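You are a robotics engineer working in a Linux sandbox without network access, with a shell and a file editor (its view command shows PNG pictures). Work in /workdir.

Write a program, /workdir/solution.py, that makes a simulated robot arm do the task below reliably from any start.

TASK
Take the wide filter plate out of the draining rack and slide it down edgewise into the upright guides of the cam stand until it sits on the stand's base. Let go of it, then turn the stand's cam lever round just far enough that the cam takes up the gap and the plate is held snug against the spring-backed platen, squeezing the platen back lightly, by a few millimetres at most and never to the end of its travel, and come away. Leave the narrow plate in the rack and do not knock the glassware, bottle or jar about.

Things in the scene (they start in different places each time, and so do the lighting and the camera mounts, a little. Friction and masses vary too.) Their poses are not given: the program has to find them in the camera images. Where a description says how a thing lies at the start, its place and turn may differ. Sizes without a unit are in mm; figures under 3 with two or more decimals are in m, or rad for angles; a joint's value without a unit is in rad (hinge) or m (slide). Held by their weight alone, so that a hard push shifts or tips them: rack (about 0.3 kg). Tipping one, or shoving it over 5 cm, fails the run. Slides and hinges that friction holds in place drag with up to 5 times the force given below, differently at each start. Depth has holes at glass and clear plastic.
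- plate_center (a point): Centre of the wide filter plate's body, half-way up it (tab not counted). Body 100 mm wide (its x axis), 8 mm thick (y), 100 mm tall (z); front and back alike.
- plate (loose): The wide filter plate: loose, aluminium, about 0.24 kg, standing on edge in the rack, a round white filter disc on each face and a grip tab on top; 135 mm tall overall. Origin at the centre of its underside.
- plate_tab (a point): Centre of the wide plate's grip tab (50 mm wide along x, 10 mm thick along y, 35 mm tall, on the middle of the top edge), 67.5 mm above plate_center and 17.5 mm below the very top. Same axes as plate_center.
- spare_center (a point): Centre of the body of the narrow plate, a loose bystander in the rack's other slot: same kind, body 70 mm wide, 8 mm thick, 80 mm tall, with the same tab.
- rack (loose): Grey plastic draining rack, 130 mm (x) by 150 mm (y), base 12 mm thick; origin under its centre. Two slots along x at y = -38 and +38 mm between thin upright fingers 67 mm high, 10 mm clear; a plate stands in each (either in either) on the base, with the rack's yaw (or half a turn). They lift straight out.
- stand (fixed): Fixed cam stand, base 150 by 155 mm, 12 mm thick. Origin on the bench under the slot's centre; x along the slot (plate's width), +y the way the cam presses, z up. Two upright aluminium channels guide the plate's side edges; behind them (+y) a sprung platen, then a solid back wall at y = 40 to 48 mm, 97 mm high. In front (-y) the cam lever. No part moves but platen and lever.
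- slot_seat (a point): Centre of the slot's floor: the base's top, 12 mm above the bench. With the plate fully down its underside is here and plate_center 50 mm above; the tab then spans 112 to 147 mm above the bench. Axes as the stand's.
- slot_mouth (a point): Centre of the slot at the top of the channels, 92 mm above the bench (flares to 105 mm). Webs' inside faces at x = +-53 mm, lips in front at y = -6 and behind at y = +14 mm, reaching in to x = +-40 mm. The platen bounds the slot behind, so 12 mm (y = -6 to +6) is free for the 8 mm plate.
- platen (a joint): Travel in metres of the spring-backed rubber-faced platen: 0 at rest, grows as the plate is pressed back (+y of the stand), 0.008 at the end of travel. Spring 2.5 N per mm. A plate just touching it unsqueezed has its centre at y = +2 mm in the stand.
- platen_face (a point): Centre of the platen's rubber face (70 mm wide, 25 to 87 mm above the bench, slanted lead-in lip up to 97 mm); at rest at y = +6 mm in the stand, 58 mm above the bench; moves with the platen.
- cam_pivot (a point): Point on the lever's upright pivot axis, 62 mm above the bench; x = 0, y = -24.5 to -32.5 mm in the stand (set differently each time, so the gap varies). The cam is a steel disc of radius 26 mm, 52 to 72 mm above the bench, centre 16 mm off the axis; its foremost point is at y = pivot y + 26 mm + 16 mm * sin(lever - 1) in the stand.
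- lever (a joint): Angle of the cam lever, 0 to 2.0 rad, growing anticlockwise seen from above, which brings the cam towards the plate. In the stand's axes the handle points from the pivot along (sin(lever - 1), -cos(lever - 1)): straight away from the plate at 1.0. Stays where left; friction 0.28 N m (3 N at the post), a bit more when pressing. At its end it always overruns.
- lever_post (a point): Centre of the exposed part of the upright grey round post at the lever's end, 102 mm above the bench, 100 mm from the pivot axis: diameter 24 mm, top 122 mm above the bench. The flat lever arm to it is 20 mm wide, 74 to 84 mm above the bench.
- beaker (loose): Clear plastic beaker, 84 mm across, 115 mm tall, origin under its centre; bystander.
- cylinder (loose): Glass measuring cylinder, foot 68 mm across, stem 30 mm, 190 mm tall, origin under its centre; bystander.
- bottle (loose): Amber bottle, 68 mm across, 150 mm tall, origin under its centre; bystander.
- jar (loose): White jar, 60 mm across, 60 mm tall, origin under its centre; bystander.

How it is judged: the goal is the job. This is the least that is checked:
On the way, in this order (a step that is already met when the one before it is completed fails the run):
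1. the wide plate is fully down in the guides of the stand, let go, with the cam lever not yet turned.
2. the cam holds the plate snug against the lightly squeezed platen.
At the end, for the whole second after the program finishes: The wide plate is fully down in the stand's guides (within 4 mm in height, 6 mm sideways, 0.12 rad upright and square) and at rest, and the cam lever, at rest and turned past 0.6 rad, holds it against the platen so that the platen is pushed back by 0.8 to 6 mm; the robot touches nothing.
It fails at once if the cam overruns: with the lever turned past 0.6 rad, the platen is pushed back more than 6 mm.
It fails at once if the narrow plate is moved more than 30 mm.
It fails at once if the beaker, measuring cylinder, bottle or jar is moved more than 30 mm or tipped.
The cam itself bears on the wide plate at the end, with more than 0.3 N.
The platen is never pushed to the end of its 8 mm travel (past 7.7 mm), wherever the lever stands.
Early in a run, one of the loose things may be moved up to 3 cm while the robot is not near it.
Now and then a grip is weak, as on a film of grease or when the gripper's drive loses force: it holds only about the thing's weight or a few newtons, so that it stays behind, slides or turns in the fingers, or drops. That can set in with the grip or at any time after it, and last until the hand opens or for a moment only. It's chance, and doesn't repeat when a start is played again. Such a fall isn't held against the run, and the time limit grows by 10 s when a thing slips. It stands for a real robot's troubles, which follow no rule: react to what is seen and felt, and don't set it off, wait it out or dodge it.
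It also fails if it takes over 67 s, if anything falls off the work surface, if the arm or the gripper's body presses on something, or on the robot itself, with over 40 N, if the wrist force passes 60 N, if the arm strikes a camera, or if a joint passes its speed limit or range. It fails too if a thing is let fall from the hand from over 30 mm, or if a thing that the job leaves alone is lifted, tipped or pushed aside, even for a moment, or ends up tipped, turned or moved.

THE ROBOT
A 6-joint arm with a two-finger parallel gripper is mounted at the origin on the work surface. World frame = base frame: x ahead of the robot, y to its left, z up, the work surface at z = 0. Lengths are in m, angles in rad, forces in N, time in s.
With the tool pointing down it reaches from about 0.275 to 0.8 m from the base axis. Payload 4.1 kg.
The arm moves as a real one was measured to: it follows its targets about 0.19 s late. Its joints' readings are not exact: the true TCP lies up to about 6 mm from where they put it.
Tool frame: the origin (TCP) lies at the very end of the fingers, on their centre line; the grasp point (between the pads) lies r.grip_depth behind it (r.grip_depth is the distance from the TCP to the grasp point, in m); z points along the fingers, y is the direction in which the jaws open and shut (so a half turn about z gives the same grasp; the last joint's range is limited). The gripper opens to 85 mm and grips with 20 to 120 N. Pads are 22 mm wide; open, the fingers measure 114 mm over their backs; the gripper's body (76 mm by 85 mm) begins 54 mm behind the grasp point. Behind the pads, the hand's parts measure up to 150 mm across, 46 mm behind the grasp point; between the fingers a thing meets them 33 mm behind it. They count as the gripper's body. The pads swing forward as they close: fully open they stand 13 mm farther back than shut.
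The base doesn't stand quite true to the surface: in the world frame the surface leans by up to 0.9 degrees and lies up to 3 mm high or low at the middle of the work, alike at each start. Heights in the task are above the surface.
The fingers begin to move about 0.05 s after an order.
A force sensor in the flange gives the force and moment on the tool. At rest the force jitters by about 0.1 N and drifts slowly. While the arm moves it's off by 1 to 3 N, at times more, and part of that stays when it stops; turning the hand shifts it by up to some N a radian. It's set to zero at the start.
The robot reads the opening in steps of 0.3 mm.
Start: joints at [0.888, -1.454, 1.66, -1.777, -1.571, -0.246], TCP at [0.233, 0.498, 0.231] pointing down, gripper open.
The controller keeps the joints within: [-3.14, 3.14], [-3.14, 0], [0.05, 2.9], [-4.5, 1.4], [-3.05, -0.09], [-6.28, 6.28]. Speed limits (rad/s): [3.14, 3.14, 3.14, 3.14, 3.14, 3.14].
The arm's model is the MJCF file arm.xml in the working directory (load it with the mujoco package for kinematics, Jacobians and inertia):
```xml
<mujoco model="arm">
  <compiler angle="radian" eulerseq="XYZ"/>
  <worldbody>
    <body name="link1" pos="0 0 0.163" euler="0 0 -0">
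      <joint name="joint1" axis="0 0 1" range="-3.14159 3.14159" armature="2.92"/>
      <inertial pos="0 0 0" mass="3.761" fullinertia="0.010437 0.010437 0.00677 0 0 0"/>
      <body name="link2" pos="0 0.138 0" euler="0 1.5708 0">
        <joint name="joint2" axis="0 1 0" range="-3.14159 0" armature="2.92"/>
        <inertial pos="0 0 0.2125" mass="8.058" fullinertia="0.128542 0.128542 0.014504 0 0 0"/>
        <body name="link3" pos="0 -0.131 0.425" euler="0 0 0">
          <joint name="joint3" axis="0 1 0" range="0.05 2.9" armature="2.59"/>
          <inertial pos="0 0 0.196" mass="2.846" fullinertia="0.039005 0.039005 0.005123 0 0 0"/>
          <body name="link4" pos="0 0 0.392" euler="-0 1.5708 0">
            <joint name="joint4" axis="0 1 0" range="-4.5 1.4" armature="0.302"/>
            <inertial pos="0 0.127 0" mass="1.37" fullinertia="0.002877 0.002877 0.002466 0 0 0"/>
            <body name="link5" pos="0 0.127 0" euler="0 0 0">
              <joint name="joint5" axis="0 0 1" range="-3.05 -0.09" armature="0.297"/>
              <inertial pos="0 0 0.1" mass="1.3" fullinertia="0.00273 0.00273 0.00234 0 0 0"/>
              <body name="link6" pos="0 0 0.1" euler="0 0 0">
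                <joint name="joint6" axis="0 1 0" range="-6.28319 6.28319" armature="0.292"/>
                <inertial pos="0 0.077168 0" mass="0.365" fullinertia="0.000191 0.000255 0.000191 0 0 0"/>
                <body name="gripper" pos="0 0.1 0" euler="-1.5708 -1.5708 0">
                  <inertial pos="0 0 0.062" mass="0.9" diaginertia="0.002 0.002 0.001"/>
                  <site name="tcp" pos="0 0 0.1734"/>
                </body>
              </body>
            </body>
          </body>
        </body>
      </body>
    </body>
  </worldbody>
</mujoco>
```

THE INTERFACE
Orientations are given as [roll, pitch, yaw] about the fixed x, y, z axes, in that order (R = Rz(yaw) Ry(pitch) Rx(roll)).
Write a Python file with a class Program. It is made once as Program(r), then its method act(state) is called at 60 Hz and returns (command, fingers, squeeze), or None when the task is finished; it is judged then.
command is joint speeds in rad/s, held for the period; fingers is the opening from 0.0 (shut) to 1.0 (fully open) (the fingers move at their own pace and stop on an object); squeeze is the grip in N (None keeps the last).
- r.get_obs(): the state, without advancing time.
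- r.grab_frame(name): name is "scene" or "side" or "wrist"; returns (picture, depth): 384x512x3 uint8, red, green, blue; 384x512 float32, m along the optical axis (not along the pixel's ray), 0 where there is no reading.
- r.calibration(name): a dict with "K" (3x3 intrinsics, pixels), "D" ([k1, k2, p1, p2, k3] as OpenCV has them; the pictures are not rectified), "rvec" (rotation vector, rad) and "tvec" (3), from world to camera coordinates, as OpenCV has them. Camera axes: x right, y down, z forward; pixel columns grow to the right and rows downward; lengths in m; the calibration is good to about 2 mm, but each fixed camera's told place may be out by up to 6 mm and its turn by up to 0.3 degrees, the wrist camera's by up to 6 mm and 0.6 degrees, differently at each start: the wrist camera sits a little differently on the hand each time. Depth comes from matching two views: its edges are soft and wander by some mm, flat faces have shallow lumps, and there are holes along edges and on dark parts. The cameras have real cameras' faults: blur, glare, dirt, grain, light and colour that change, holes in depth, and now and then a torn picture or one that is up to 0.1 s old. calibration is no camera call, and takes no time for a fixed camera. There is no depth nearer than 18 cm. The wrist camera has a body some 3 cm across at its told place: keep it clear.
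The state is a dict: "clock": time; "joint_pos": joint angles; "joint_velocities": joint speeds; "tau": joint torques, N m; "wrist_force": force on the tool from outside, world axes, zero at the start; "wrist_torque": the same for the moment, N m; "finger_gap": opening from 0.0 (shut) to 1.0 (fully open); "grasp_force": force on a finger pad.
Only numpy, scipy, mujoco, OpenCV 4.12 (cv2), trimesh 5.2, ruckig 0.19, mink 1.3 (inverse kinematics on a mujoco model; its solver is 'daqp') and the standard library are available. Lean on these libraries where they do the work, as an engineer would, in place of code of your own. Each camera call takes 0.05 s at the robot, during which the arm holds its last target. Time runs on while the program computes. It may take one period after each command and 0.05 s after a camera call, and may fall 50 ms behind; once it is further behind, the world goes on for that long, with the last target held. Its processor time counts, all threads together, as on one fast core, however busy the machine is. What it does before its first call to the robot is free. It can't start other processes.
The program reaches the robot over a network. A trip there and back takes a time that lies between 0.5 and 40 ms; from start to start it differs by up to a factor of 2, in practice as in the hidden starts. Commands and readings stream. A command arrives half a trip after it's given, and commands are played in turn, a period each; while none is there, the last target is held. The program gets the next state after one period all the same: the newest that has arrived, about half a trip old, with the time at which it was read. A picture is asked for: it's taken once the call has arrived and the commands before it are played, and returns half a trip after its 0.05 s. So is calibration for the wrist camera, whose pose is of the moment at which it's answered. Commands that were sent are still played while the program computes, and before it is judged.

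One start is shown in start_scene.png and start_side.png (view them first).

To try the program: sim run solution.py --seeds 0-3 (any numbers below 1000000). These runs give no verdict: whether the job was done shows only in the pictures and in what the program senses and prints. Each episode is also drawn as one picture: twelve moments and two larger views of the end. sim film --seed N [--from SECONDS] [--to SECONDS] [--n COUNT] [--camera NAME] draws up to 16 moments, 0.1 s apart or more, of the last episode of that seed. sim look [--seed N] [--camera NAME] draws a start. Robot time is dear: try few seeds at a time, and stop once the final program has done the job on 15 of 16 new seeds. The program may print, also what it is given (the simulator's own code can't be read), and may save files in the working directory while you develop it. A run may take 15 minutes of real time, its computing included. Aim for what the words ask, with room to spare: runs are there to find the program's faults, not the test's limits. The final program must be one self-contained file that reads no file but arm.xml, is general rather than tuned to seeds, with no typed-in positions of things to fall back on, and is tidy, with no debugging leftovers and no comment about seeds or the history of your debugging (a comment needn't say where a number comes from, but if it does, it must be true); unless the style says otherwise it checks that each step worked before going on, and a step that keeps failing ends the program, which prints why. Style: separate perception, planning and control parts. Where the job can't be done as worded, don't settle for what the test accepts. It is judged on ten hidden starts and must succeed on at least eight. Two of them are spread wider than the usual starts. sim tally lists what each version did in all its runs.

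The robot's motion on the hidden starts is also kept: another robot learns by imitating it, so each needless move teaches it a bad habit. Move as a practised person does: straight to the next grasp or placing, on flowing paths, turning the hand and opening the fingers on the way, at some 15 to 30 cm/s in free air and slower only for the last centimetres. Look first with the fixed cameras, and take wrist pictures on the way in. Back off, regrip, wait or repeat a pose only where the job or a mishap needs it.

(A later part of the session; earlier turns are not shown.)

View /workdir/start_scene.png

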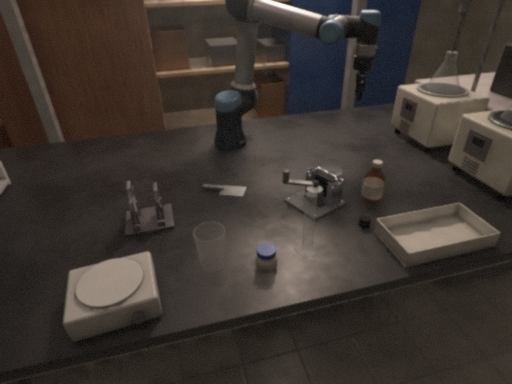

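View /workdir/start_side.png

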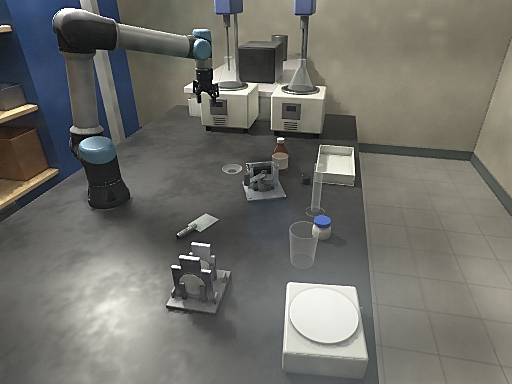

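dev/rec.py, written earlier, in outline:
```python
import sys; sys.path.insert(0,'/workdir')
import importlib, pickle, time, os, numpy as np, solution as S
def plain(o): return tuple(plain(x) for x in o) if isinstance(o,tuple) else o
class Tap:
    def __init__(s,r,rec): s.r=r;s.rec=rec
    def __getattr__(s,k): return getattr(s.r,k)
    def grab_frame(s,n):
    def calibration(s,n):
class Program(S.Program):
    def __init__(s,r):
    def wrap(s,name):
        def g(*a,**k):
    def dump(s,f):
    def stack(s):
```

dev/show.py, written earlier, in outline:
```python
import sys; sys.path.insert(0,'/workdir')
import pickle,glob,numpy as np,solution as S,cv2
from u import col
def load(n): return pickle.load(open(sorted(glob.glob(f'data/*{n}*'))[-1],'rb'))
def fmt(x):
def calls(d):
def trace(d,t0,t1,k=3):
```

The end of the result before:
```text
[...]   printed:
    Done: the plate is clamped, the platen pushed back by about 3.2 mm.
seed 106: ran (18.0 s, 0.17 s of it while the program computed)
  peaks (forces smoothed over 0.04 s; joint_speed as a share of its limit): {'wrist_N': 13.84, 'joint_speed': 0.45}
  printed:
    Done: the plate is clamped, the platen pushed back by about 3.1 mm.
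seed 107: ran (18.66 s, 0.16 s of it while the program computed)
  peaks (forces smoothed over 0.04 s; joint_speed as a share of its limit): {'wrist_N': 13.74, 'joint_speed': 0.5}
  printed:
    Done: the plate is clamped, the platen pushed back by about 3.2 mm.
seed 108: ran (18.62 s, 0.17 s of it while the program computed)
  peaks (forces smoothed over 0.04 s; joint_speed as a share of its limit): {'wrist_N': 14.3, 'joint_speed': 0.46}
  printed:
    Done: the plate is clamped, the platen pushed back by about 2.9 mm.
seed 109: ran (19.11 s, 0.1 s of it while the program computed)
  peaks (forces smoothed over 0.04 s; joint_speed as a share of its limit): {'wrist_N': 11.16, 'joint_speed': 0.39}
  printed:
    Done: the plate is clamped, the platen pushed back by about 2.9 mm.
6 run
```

```bash
cd /workdir && sim run solution.py --seeds 110-115 2>&1 | grep -v drawn; sim tally | tail -8
```

```text
seed 110: ran (18.67 s, 0.35 s of it while the program computed)
  peaks (forces smoothed over 0.04 s; joint_speed as a share of its limit): {'wrist_N': 14.77, 'joint_speed': 0.48}
  printed:
    Done: the plate is clamped, the platen pushed back by about 3.1 mm.
seed 111: ran (25.02 s, 0.23 s of it while the program computed)
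  peaks (forces smoothed over 0.04 s; joint_speed as a share of its limit): {'wrist_N': 15.41, 'joint_speed': 0.5}
  printed:
    Recovering: the plate has slipped out of the fingers
    Recovering: the plate has slipped out of the fingers
    Done: the plate is clamped, the platen pushed back by about 3.0 mm.
seed 112: ran (18.39 s, 0.47 s of it while the program computed)
  peaks (forces smoothed over 0.04 s; joint_speed as a share of its limit): {'wrist_N': 11.59, 'joint_speed': 0.42}
  printed:
    Done: the plate is clamped, the platen pushed back by about 3.4 mm.
seed 113: stopped at 10.26 s: the force at the wrist passed 60 N (10.26 s, 0.47 s of it while the program computed)
  peaks (forces smoothed over 0.04 s; joint_speed as a share of its limit): {'wrist_N': 60.73, 'joint_speed': 0.23}
seed 114: ran (18.54 s, 0.15 s of it while the program computed)
  peaks (forces smoothed over 0.04 s; joint_speed as a share of its limit): {'wrist_N': 16.14, 'joint_speed': 0.5}
  printed:
    Done: the plate is clamped, the platen pushed back by about 3.2 mm.
seed 115: ran (22.97 s, 0.17 s of it while the program computed)
  peaks (forces smoothed over 0.04 s; joint_speed as a share of its limit): {'wrist_N': 15.22, 'joint_speed': 0.44}
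  printed:
    Recovering: the plate has slipped out of the fingers
    Done: the plate is clamped, the platen pushed back by about 3.2 mm.
6 run
version 9, dev/f_mouth.py: 1 runs, on seeds 13; peak wrist force 15 N, highest fall 59 mm, largest shift of a thing to be left alone 0 mm
version 10, dev/f_drop.py: 4 runs, on seeds 14-16; peak wrist force 20 N, highest fall 107 mm, largest shift of a thing to be left alone 7 mm
version 11, dev/f_slide.py: 2 runs, on seeds 17; peak wrist force 64 N, highest fall 0 mm, largest shift of a thing to be left alone 0 mm
version 12, dev/f_turn.py: 2 runs, on seeds 0; peak wrist force 60 N, highest fall 0 mm, largest shift of a thing to be left alone 0 mm
version 13, dev/f_turn2.py: 1 runs, on seeds 18; peak wrist force 15 N, highest fall 0 mm, largest shift of a thing to be left alone 0 mm
version 14, dev/f_drop2.py: 8 runs, on seeds 19-21; peak wrist force 40 N, highest fall 129 mm, largest shift of a thing to be left alone 6 mm
version 15, dev/rec.py: 2 runs, on seeds 30-31; peak wrist force 20 N, highest fall 0 mm, largest shift of a thing to be left alone 6 mm
version 16, solution.py as it stands: 16 runs, on seeds 100-115; peak wrist force 61 N, highest fall 0 mm, largest shift of a thing to be left alone 4 mm
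```

```bash
cd /workdir && sim film --seed 113 --from 8.6 --to 10.26 --n 8 --camera wrist; sim film --seed 113 --from 5.5 --to 10.26 --n 16 --camera side; ls -t pics | head -8
```

```text
picture: /workdir/pics/part_0_113.png
picture: /workdir/pics/part_1_113.png
part_1_113.png
part_0_113.png
film_63_115.png
film_63_114.png
film_63_113.png
film_63_112.png
film_63_111.png
film_63_110.png
```

View /workdir/pics/part_0_113.png

View /workdir/pics/part_1_113.png

View /workdir/pics/film_63_113.png

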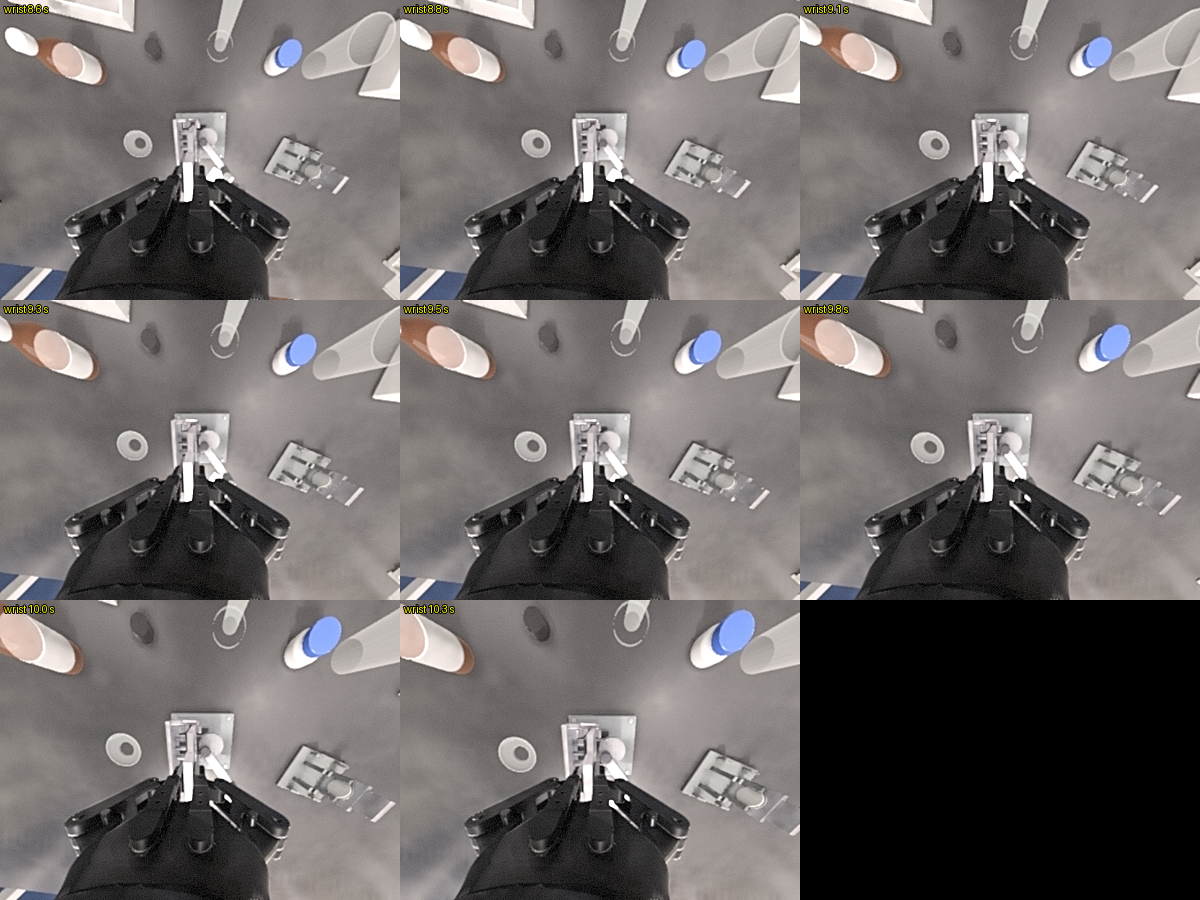

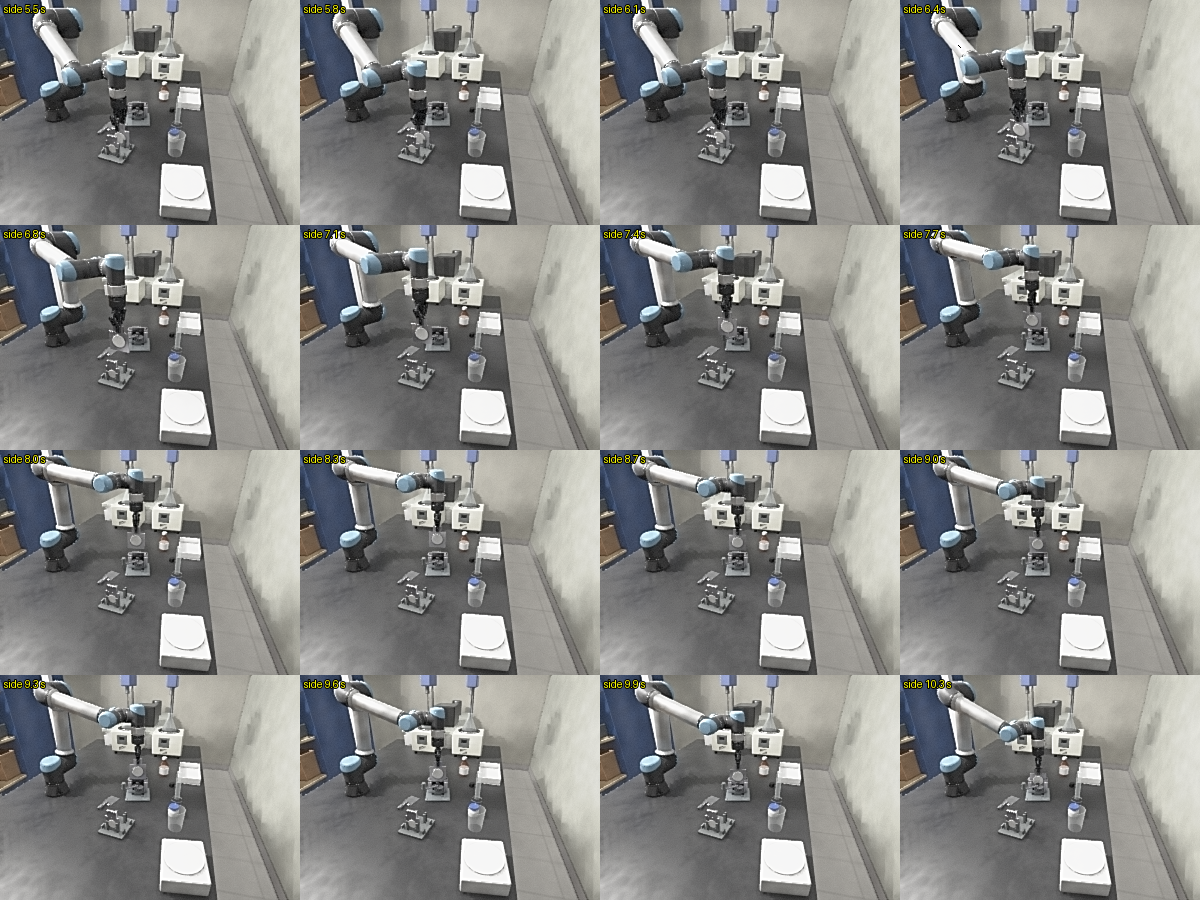

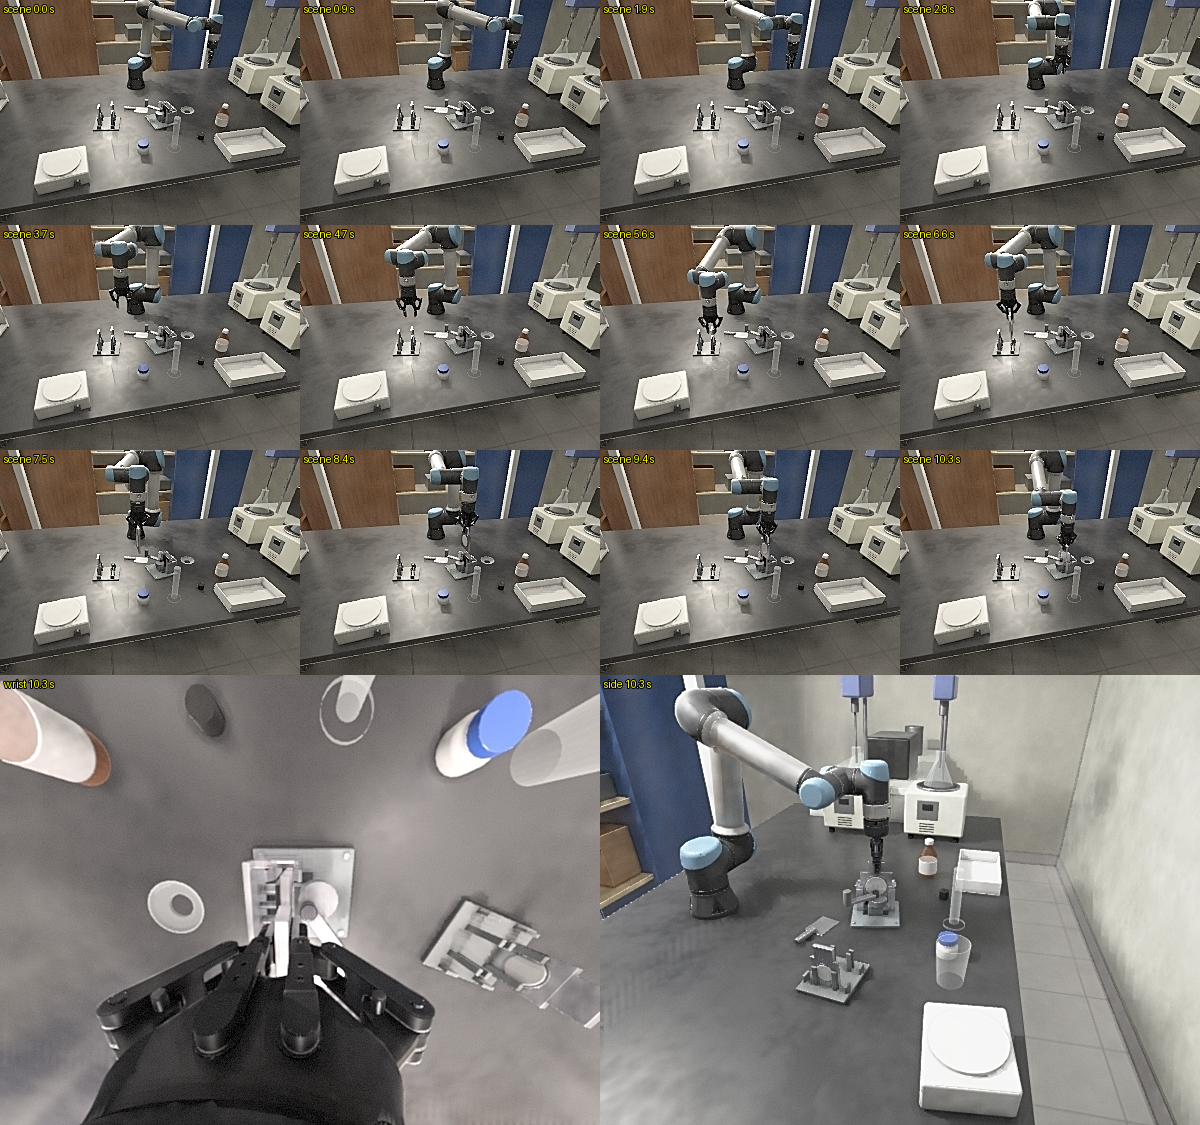

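```bash
cd /workdir && cat > dev/rec2.py <<'E'
"""As rec.py, also saving what it has when the force gets high."""
import sys,os; sys.path.insert(0,'/workdir/dev')
import rec, numpy as np
class Program(rec.Program):
    PART=True
    n=0
    def act(s,st):
        o=super().act(st)
        if np.linalg.norm(st['wrist_force'])>24 and s.n<6:
            s.n+=1;print('%.2f'%st['clock'],st['wrist_force'].round(1),st['wrist_torque'].round(2),s.arm.hand()[:3,3].round(4))
            if s.n==1: s.dump('data/hit_%d.pkl'%os.getpid());print('hit',os.getpid())
        return o
E
sim run dev/rec2.py --seeds 113 2>&1 | grep -v drawn
```

```text
seed 113: stopped at 10.02 s: the force at the wrist passed 60 N (10.02 s, 0.18 s of it while the program computed)
  peaks (forces smoothed over 0.04 s; joint_speed as a share of its limit): {'wrist_N': 60.31, 'joint_speed': 0.23}
  printed:
    9.95 [-0.4  7.3 54.2] [ 2.33  1.42 -0.15] [0.5227 0.0876 0.1467]
    hit 8824
    9.97 [-6.1  7.5 61.3] [ 2.53  2.09 -0.17] [0.5235 0.0877 0.146 ]
    9.98 [-4.4  8.5 65.9] [ 2.82  1.81 -0.16] [0.5244 0.0878 0.1452]
1 run
```

```bash
cd /workdir && python dev/show.py hit_8824 8.0 10.1 2; python dev/show.py hit_8824 5.2 6.6 4 | tail -22
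```

View /workdir/pics/a.png

```text
0.00 calibrate_wrist  True cpu 0.070
0.00 survey  ([ 495.  -260.     0.  -130.9    0.     0. ], [515.   85.    0.  130.9   0.    0. ]) cpu 0.469
3.59 find_rack drift 24.9 0.1 ([ 500.5 -257.1    2.5 -153.    -9.2  -16.9], [ 506.6 -218.4   13.8 -165.5   -9.4  -16.8]) cpu 0.032
4.21 find_rack drift 1.8 6.8 ([ 500.9 -261.8    2.4 -145.1   -8.2  -17.3], [ 506.9 -224.4   13.7 -147.1   -8.3  -17.2]) cpu 0.036
7.75 find_slip drift 25.2 0.0 None cpu 0.012
7.75 find_stand drift 25.2 0.0 (([522.7  83.    0.3 235.5  -8.1 -16.8], -23.9, 48.2), None) cpu 0.024
8.28 find_slip drift 3.7 5.4 None cpu 0.012
8.28 find_stand drift 3.7 5.4 (([524.   85.5   0.1 236.2  -9.3 -16.7], -24.3, 44.5), None) cpu 0.024
8.02 carry/home_in [515.7  79.1 258.7 134.2] [ 5.3  5.7 -9.7] F [ 0.8 -1.8 -2.7] M [ 0.8 -0.1  0.4] gap 9.7 g 23
8.05 carry/home_in [516.3  80.6 257.9 137.8] [  5.1   4.1 -11.1] F [ 1.1 -1.4 -2.3] M [ 0.8 -0.1  0.3] gap 9.7 g 23
8.08 carry/home_in [517.   81.8 256.7 142.6] [  4.4   2.8 -12.1] F [ 0.4 -1.1 -2.1] M [ 0.4 -0.3  0.3] gap 9.7 g 23
8.12 carry/home_in [517.8  82.6 255.3 148.8] [  3.7   2.  -12.8] F [ 1.1 -0.7 -1.4] M [ 0.1 -0.5  0.3] gap 9.7 g 23
8.15 carry/home_in [518.5  83.2 253.7 156.2] [  2.9   1.4 -13.4] F [ 0.9 -0.2 -2.1] M [ 0.1 -0.6  0.4] gap 9.7 g 23
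8.18 carry/home_in [519.2  83.6 251.8 164.7] [  2.2   1.  -13.7] F [ 0.  -1.3 -2.5] M [ 0.1 -0.6  0.3] gap 9.7 g 23
8.30 carry/home_in [520.6  84.3 245.  196.9] [ 0.8  0.3 -9. ] F [ 0.8 -1.1 -2.9] M [-0.  -0.5  0.3] gap 9.7 g 23
8.33 insert [520.8  84.4 243.2 204.5] [ 0.7  0.4 -9.3] F [ 1.3 -1.4 -2.4] M [-0.1 -0.3  0.5] gap 9.7 g 23
8.37 insert [520.9  84.5 241.7 210.5] [ 0.8  0.7 -9.8] F [ 0.9 -1.5 -2.4] M [-0.2 -0.3  0.3] gap 9.7 g 23
8.40 insert [521.   84.5 240.5 215.4] [  1.    1.3 -10.2] F [ 1.6 -1.1 -1.8] M [-0.3 -0.3  0.5] gap 9.7 g 23
8.43 insert [521.1  84.6 239.3 219.8] [  1.1   1.8 -10.2] F [ 0.8 -0.6 -1.2] M [-0.5 -0.3  0.4] gap 9.7 g 23
8.47 insert [521.2  84.7 237.9 223.5] [  1.2   2.2 -10. ] F [ 0.5 -1.4 -2.2] M [-0.5 -0.2  0.2] gap 9.7 g 23
8.50 insert [521.4  84.8 236.3 226.5] [ 1.2  2.2 -9.7] F [ 0.5 -1.8 -1.9] M [-0.2 -0.1  0.2] gap 9.7 g 23
8.53 insert [521.5  85.  234.7 228.8] [ 1.1  2.  -9.6] F [ 0.3 -1.9 -2. ] M [-0.5 -0.1  0.3] gap 9.7 g 23
8.57 insert [521.6  85.4 233.2 230.7] [ 0.9  1.7 -9.7] F [ 0.6 -1.1 -1.8] M [-0.4 -0.2  0.4] gap 9.7 g 23
8.60 insert [521.8  85.7 231.7 232.1] [ 0.8  1.4 -9.9] F [ 0.8 -1.  -2.3] M [-0.  -0.2  0.4] gap 9.7 g 23
8.63 insert [521.9  86.  230.3 233.2] [  0.6   1.  -10.2] F [ 0.7 -1.4 -2.2] M [ 0.1 -0.2  0.3] gap 9.7 g 23
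8.67 insert [522.1  86.3 228.9 234. ] [  0.5   0.8 -10.4] F [ 0.4 -1.8 -1.8] M [ 0.1 -0.2  0.1] gap 9.7 g 23
8.70 insert [522.2  86.5 227.5 234.6] [  0.4   0.6 -10.6] F [ 1.2 -1.9 -2.1] M [-0.1 -0.2  0.5] gap 9.7 g 23
8.73 insert [522.3  86.7 225.9 235.1] [  0.3   0.4 -10.8] F [ 1.1 -1.3 -1.6] M [-0.  -0.2  0.3] gap 9.7 g 23
8.77 insert [522.3  86.8 224.4 235.4] [  0.2   0.3 -10.9] F [ 0.7 -1.5 -2.8] M [-0.  -0.2  0.3] gap 9.7 g 23
8.80 insert [522.4  86.9 222.8 235.6] [  0.2   0.2 -11. ] F [ 0.7 -2.  -3.2] M [-0.2 -0.2  0.5] gap 9.7 g 23
8.83 insert [522.4  87.  221.2 235.8] [  0.2   0.1 -11.1] F [ 0.4 -2.  -3.2] M [ 0.  -0.1  0.4] gap 9.7 g 23
8.87 insert [522.4  87.  219.6 235.9] [  0.2   0.1 -11.1] F [ 0.7 -1.9 -3.3] M [-0.1 -0.1  0.5] gap 9.7 g 23
8.90 insert [522.4  87.  218.  236. ] [  0.1   0.1 -11.2] F [ 0.5 -1.5 -3.5] M [-0.2 -0.2  0.3] gap 9.7 g 23
8.93 insert [522.4  87.  216.3 236. ] [  0.1   0.  -11.2] F [ 0.8 -1.  -3.1] M [-0.1 -0.2  0.3] gap 9.7 g 23
8.97 insert [522.4  87.1 214.7 236.1] [  0.1   0.  -11.2] F [ 1.2 -0.8 -2.4] M [-0.1 -0.2  0.5] gap 9.7 g 23
9.00 insert [522.4  87.1 213.  236.1] [  0.1   0.  -11.2] F [ 1.5 -1.3 -2.3] M [-0.1 -0.2  0.4] gap 9.7 g 23
9.03 insert [522.4  87.1 211.4 236.1] [  0.1  -0.  -11.2] F [ 1.4 -1.3 -2.5] M [-0.  -0.1  0.6] gap 9.7 g 23
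9.07 insert [522.4  87.1 209.7 236.1] [  0.1  -0.  -11.2] F [ 0.9 -1.4 -2.6] M [ 0.  -0.1  0.4] gap 9.7 g 23
9.10 insert [522.4  87.1 208.  236.1] [  0.1  -0.  -11.2] F [ 0.8 -1.4 -2. ] M [-0.4 -0.2  0.4] gap 9.7 g 23
9.13 insert [522.4  87.1 206.4 236.1] [  0.1  -0.  -11.2] F [ 1.4 -1.3 -2. ] M [-0.4 -0.3  0.7] gap 9.7 g 23
9.17 insert [522.4  87.1 204.7 236.1] [  0.1  -0.  -11.2] F [ 0.9 -1.1 -2.8] M [-0.3 -0.1  0.5] gap 9.7 g 23
9.20 insert [522.4  87.1 203.1 236.1] [  0.1  -0.  -11.2] F [ 1.4 -1.1 -3.3] M [ 0.1 -0.2  0.5] gap 9.7 g 23
9.23 insert [522.4  87.1 201.4 236.1] [  0.1   0.  -11.2] F [ 1.5 -1.5 -2.5] M [ 0.1 -0.1  0.7] gap 9.7 g 23
9.27 insert [522.4  87.1 199.7 236.1] [  0.1  -0.  -11.2] F [ 1.2 -2.1 -2.4] M [-0.  -0.1  0.4] gap 9.7 g 23
9.30 insert [522.5  87.1 198.1 236.1] [  0.1   0.  -11.2] F [ 1.2 -1.5 -2.6] M [ 0.1 -0.1  0.4] gap 9.7 g 23
9.33 insert [522.4  87.1 196.4 236.1] [  0.1  -0.  -11.2] F [ 1.2 -0.8 -2.6] M [-0.2 -0.2  0.5] gap 9.7 g 23
9.37 insert [522.5  87.1 194.7 236.1] [  0.1  -0.  -11.3] F [ 0.2 -0.9 -1.9] M [ 1.2  0.1 -0.2] gap 9.7 g 23
9.40 insert [522.4  87.2 193.1 236.1] [  0.1  -0.1 -11.5] F [-0.2  1.8 -0.7] M [10.3  3.1 -1. ] gap 9.7 g 24
9.43 insert [522.4  87.4 191.4 236.2] [  0.1  -0.3 -12.1] F [-0.4  2.4 -1.8] M [12.8  3.4 -1.2] gap 9.7 g 24
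9.47 insert [522.4  87.5 189.7 236.2] [  0.2  -0.4 -13.2] F [ 0.4  2.3 -1.2] M [11.5  2.8 -1.2] gap 9.7 g 24
9.50 insert [522.4  87.5 188.  236.3] [  0.2  -0.4 -14.9] F [ 0.2  1.6 -1.3] M [11.5  2.6 -1.1] gap 9.7 g 24
9.53 insert [522.4  87.5 186.3 236.3] [  0.2  -0.4 -16.9] F [-0.7  2.5 -2. ] M [11.5  2.6 -1.2] gap 9.7 g 24
9.57 insert [522.4  87.5 184.4 236.3] [  0.2  -0.4 -19. ] F [-0.1  1.5 -2.3] M [11.7  2.7 -1.1] gap 9.7 g 24
9.60 insert [522.4  87.5 182.3 236.3] [  0.1  -0.4 -20.9] F [-0.2  2.6 -2. ] M [11.6  2.6 -1.4] gap 9.7 g 24
9.63 insert [522.4  87.5 179.9 236.3] [  0.1  -0.4 -22.5] F [ 1.   3.  -1.4] M [11.4  2.6 -1.2] gap 9.7 g 24
9.67 insert [522.5  87.5 177.2 236.3] [  0.1  -0.3 -23.8] F [ 0.2  3.2 -2.3] M [11.6  2.6 -1.3] gap 9.7 g 24
9.70 insert [522.5  87.5 174.2 236.3] [  0.1  -0.3 -24.8] F [ 0.6  1.9 -1.2] M [11.6  2.5 -1.2] gap 9.7 g 24
9.73 insert [522.5  87.5 170.9 236.3] [  0.1  -0.4 -25.5] F [ 1.2  1.6 -1.5] M [11.4  2.6 -1.2] gap 9.7 g 24
9.77 insert [522.5  87.5 167.4 236.3] [  0.1  -0.4 -26. ] F [ 1.2  1.3 -1.8] M [11.5  2.6 -1.2] gap 9.7 g 24
9.80 insert [522.5  87.5 163.8 236.3] [  0.1  -0.4 -26.4] F [ 0.3  1.7 -2.8] M [11.1  2.6 -1.3] gap 9.7 g 24
9.83 insert [522.5  87.5 160.1 236.3] [  0.   -0.4 -26.7] F [-0.8  2.  -1.9] M [10.8  2.4 -1.2] gap 9.7 g 24
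9.87 insert [522.5  87.6 156.3 236.3] [  0.1  -0.4 -26.8] F [-0.2  2.2 -1.6] M [10.8  2.4 -1.3] gap 9.7 g 23
9.90 insert [522.5  87.6 152.4 236.3] [  0.   -0.4 -26.6] F [ 0.6  3.  -2.3] M [10.8  2.4 -1.2] gap 9.7 g 23
9.93 insert [522.5  87.6 148.5 236.3] [  0.   -0.3 -25.9] F [ 1.2  3.1 -1.8] M [10.5  2.4 -1. ] gap 9.7 g 23
8.28 find_stand drift 3.7 5.4 (([524.   85.5   0.1 236.2  -9.3 -16.7], -24.3, 44.5), None) cpu 0.024
5.21 from_rack/grip [ 506.4 -222.6  123.8 -147.1] [ -0.    0.  -10.1] F [ 1.3 -2.3  1. ] M [-0.2 -0.   1.1] gap 41.9 g 0
5.28 from_rack/grip [ 506.3 -222.5  119.3 -147.1] [ 0.  -0.  -5.6] F [ 0.5 -1.9  0.6] M [-0.3  0.   0.8] gap 41.9 g 0
5.34 from_rack/grip [ 506.3 -222.5  116.6 -147.1] [ 0.  -0.  -2.9] F [ 0.7 -2.3  0.5] M [-0.4 -0.1  0.8] gap 33.8 g 0
5.41 from_rack/grip [ 506.3 -222.5  115.1 -147.1] [ 0.  -0.  -1.4] F [ 0.8 -2.4  0.5] M [-0.5  0.   0.9] gap 23.8 g 0
5.47 from_rack/grip [ 506.3 -222.5  114.4 -147.1] [ 0.  -0.  -0.7] F [ 0.4 -1.3  3.2] M [5.6 0.3 0.6] gap 13.8 g 2
5.54 carry [ 506.5 -222.5  114.2 -147. ] [-0.1 -0.1 -0.4] F [ 0.3 -3.   3.7] M [-1.4  1.3  0.9] gap 9.7 g 24
5.61 carry [ 506.5 -222.6  114.2 -147. ] [-0.1  0.   0.8] F [-0.3 -1.2  6.7] M [3.7 4.2 1. ] gap 9.7 g 24
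5.67 carry [ 506.5 -222.6  114.2 -147. ] [-0.1  0.   4.6] F [-0.  -1.   5.5] M [3.1 3.4 1. ] gap 9.7 g 24
5.74 carry [ 506.3 -222.5  114.4 -147. ] [-0.  -0.1 11.3] F [ 0.6 -2.3 -3.1] M [-0.4 -0.4  0.6] gap 9.7 g 23
5.81 carry [ 506.1 -222.3  115.6 -147. ] [ 0.2 -0.2 20. ] F [ 1.  -1.7 -3.8] M [0.  0.1 0.9] gap 9.7 g 23
5.88 carry [ 506.1 -222.3  119.  -147. ] [ 0.2 -0.2 28.9] F [ 0.9 -2.5 -3.3] M [ 0.6 -0.3  0.7] gap 9.7 g 23
5.94 carry [ 506.1 -222.3  125.  -147. ] [ 0.2 -0.2 36.2] F [ 1.  -2.8 -2.9] M [ 0.4 -0.2  0.9] gap 9.7 g 23
6.01 carry [ 506.2 -222.4  133.5 -147.1] [ 0.1 -0.1 40.9] F [ 0.9 -1.2 -2.8] M [ 0.3 -0.2  0.7] gap 9.7 g 23
6.08 carry [ 506.3 -222.5  144.1 -147. ] [ 0.  -0.1 43.7] F [ 1.5 -1.6 -3.5] M [ 2.2 -0.6  0.7] gap 9.7 g 23
6.14 carry [ 506.5 -222.5  156.1 -147. ] [-0.1 -0.  45.1] F [ 1.8 -2.9 -2.9] M [ 3.1 -0.7  0.7] gap 9.7 g 23
6.21 carry [ 506.5 -222.5  168.6 -147. ] [-0.2  0.  45.8] F [-0.5 -1.3 -3.4] M [ 3.7 -0.8  0.7] gap 9.7 g 23
6.28 carry [ 506.6 -222.7  181.7 -147. ] [-0.3  0.3 46. ] F [-0.4 -2.4 -3.1] M [ 0.5 -0.3  0.4] gap 9.7 g 23
6.34 carry [ 506.6 -222.8  194.8 -147.1] [-0.3  1.3 44.9] F [ 0.4 -2.2 -3.9] M [ 0.3 -0.2  0.7] gap 9.7 g 23
6.41 carry [ 506.7 -222.7  208.  -146.9] [-0.2  4.3 41.2] F [ 0.7 -1.9 -2.9] M [ 0.1 -0.2  0.7] gap 9.7 g 23
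6.47 carry [ 506.7 -222.4  220.9 -145.3] [-0.1 10.  34.8] F [-0.1 -1.7 -2.6] M [-0.2 -0.2  0.8] gap 9.7 g 23
6.54 carry [ 506.7 -221.1  232.6 -140.6] [ 0.1 17.8 26.4] F [ 0.7 -1.6 -3.8] M [-0.7 -0.3  0.8] gap 9.7 g 23
```

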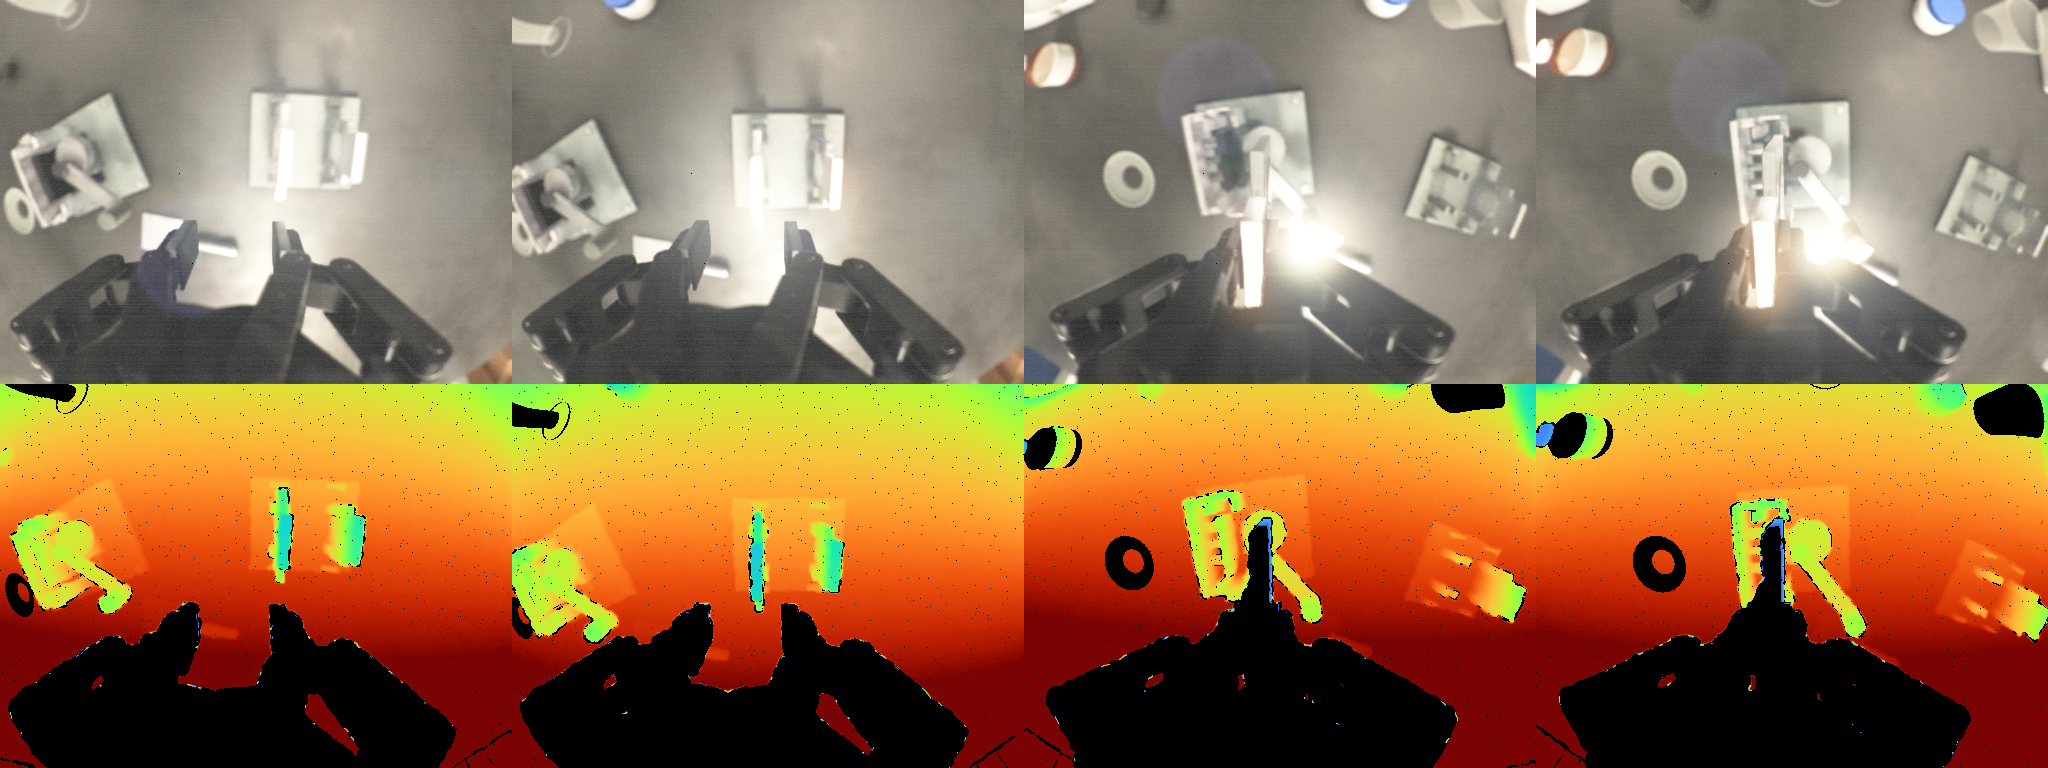

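```bash
cd /workdir && cat > dev/t12.py <<'E'
from show import *
import os
ims=[]
for f in sorted(glob.glob('data/*.pkl'),key=os.path.getmtime)[::-1]:
    if 'part' in f: continue
    try:
        d=pickle.load(open(f,'rb'));L=S.Lens(d['cal']['wrist'])
        cs=[c for c in d['calls'] if c[1]=='find_stand' and c[4] and c[4][1] is None and c[4][0][2]<.5 and c[2][0][3]<.003 and c[2][0][4]<.001]
    except Exception as e: continue
    for c in cs[:1]:
        fr=d['frames'][c[2][0][1]][1]
        v=S.View(L,*fr,c[2][0][2]).level();st=S.Stand(*c[4][0])
        T=S.inv(v.ground)@st.frame
        out=[]
        xs,ys=np.meshgrid(np.arange(-50,50,.25)*1e-3,np.arange(25,-75,-.25)*1e-3)
        px=v.project(S.transform(T,np.c_[xs.ravel(),ys.ravel(),np.full(xs.size,.048)])).reshape(400,400,2).astype(np.float32)
        im=cv2.remap(fr[0][...,::-1],px,None,cv2.INTER_CUBIC)
        P=S.transform(S.inv(T)@v.camera,L.rays*fr[1][...,None]);h=cv2.remap(P[...,2].astype(np.float32),px,None,cv2.INTER_NEAREST)
        hm=cv2.applyColorMap(np.clip(h/.1*255,0,255).astype(np.uint8),cv2.COLORMAP_TURBO)
        for a in(im,hm):
            cv2.line(a,(0,124),(400,124),(0,0,255));cv2.circle(a,(200,int(100-st.pivot_y*4000)),3,(0,0,255))
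        cv2.putText(im,'%.1f %.2f'%(st.pivot_y*1e3,st.lever),(5,20),0,.6,(0,255,0))
        ims.append(np.vstack([im,hm]))
    if len(ims)==5: break
cv2.imwrite('pics/a.png',np.hstack(ims))
E
python dev/t12.py; sim look --seed 113 --camera side
```

View /workdir/pics/a.png

```text
picture: /workdir/pics/look_4.png
```

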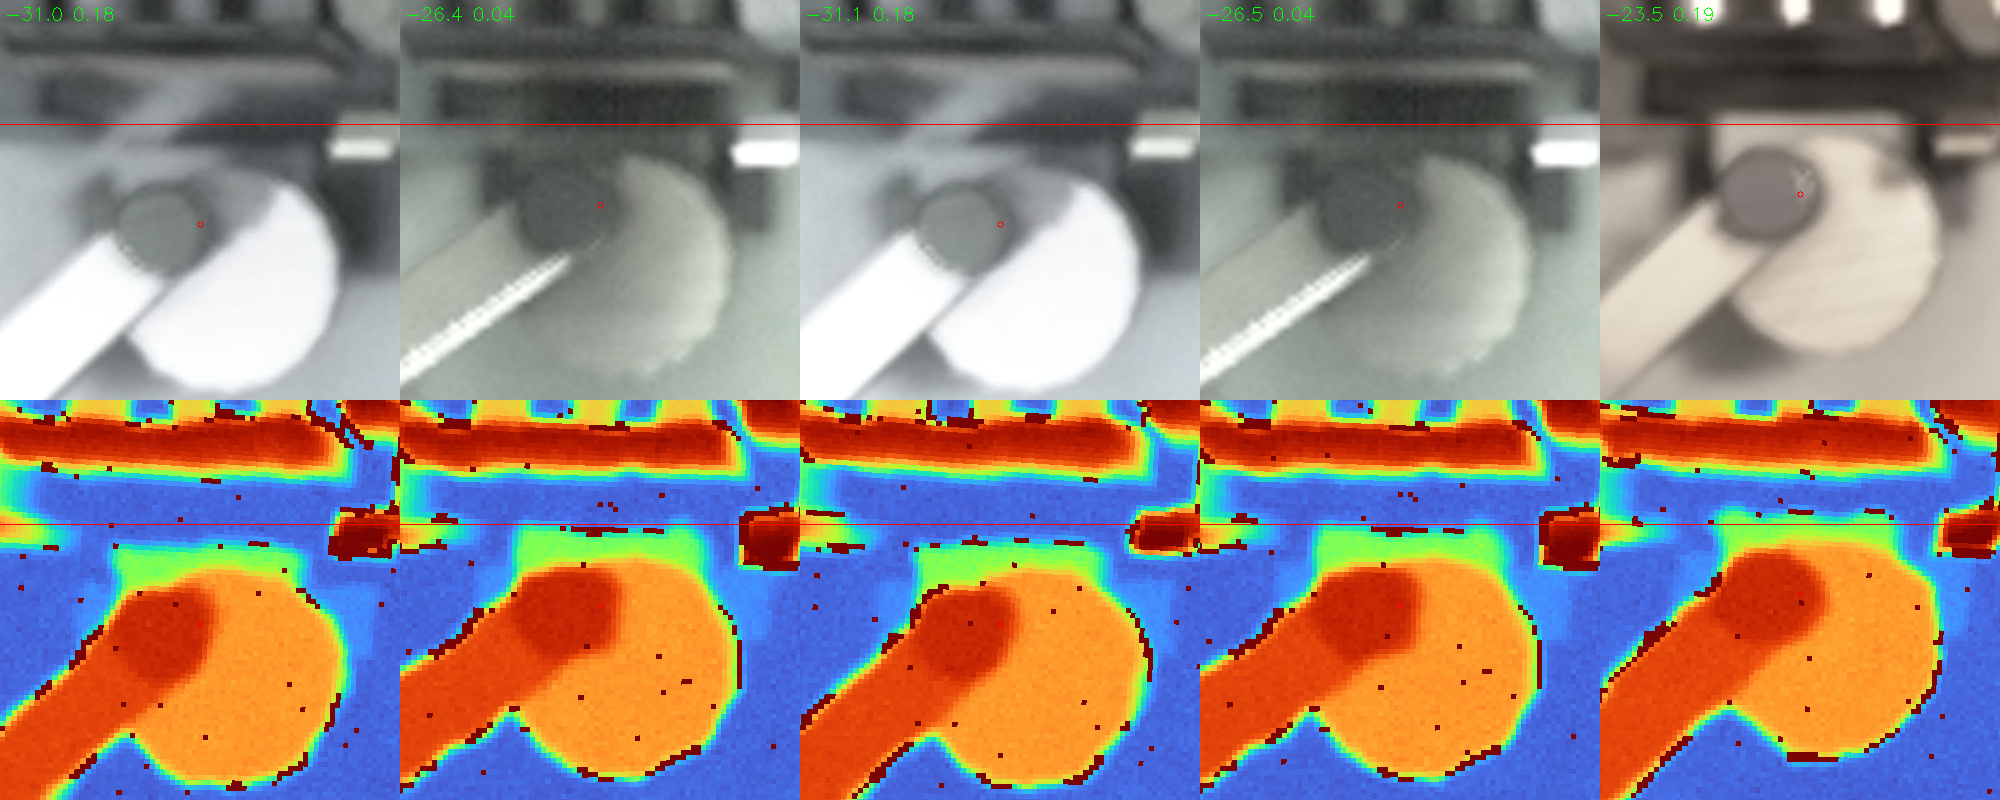

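```bash
cd /workdir && cat > dev/t13.py <<'E'
from show import *
import os
A=S.Arm()
for f in sorted(glob.glob('data/run*.pkl')+glob.glob('data/hit*.pkl'),key=os.path.getmtime)[-int(sys.argv[1]):]:
    try:
        d=pickle.load(open(f,'rb'));A.scratch.bench=d['bench']
        log=[l for l in d['log'] if l[1].endswith('insert')]
        if not log: continue
        t0=log[0][0]['clock'];cs=[c for c in d['calls'] if c[1]=='find_stand' and c[4]]
        st=S.Stand(*[c for c in cs if c[0]<=t0][-1][4][0])
    except Exception as e: print(f,e);continue
    H=[A.scratch.at(l[0]['joint_pos']).frame() for l in log]
    if S.lean(H[0])>.1: continue
    z=np.array([h[2,3] for h in H])-st.frame[2,3]-.1;M=np.array([l[0]['wrist_torque'] for l in log])@st.frame[:3,:3];F=np.array([l[0]['wrist_force'] for l in log])
    m0=M[(z>.108)&(z<.13)].mean(0);s=''
    for lo,hi in((.108,.13),(.08,.092),(.055,.075),(.03,.045),(.016,.025)):
        k=(z>lo)&(z<hi)
        if k.any(): m=M[k].mean(0)-m0;s+=' | %5.1f %5.1f'%(-m[1]/.28,m[0]/.28)
    print(f[5:-4].ljust(20),'piv %.1f tilt'%(st.pivot_y*1e3),S.coordinates(st.frame)[4:]*1e3,s,'sd %.2f'%(M[z>.108].std(0).max()/.28),[round(c[4][1]*1e3,1) for c in cs if c[4][1] is not None])
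E
python dev/t13.py 60
```

```text
run_539_132_21830    piv -24.9 tilt [-14.1 -13. ]  |  -0.0   0.0 |   0.0   0.0 |   0.0  -0.0 |   0.0   0.0 |   0.0   0.0 sd 0.08 [np.float64(-1.1), np.float64(4.6)]
run_585_193_21829    piv -28.8 tilt [-7.1 -8.6]  |  -0.0   0.0 |   0.0   0.5 |   0.0   0.6 |   0.0   0.5 |  -0.0   0.3 sd 0.03 [np.float64(-1.1), np.float64(4.6)]
run_587_131_24359    piv -30.6 tilt [-10.2  -1.4]  |  -0.0   0.0 |   0.0   0.0 |  -0.0  -0.0 |  -0.0  -0.0 |  -0.0  -0.0 sd 0.03 [np.float64(0.5), np.float64(4.4)]
run_588_188_27224    piv -30.7 tilt [-6.8  3.5]  |  -0.0   0.0 sd 0.04 []
run_627_270_28428    piv -24.5 tilt [-17.3  -7.4]  |  -0.0   0.0 sd 0.14 [np.float64(0.5), np.float64(4.6)]
run_672_45_2453      piv -24.8 tilt [-17.    2.9]  |  -0.0   0.0 sd 0.20 []
run_625_147_4189     piv -28.9 tilt [-10.   -7.5]  |  -0.0   0.0 |  -0.0  -0.0 |  -0.0  -0.0 |   0.0  -0.0 sd 0.05 [np.float64(-0.8), np.float64(4.0)]
run_666_43_5310      piv -24.7 tilt [-14.3   2.8]  |  -0.0   0.0 |  -0.0  -0.6 |  -0.0  -0.5 |  -0.0  -0.4 |  -0.2  -0.3 sd 0.03 [np.float64(0.4), np.float64(5.2)]
run_637_84_7861      piv -31.7 tilt [-5.4 -9.3]  |  -0.0   0.0 |   0.0  -0.0 |   0.0  -0.0 |   0.1  -0.0 |   0.0  -0.1 sd 0.04 [np.float64(-1.2), np.float64(3.9)]
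run_516_229_19128    piv -24.5 tilt [-19.2   4.3]  |  -0.0   0.0 |  -0.0  -0.0 |  -0.0  -0.0 |   0.0  -0.0 |  -0.0  -0.0 sd 0.04 [np.float64(0.9), np.float64(4.7)]
run_551_53_19129     piv -32.1 tilt [ -9.8 -14.6]  |  -0.0   0.0 |   0.1   3.4 |   0.1   3.2 |   0.1   2.7 |   0.1   2.2 sd 0.02 [np.float64(-1.2), np.float64(4.5)]
hit_8824             piv -24.3 tilt [ -9.3 -16.7]  |  -0.0   0.0 |   0.0   4.3 |  -0.0   4.1 sd 0.06 []
```

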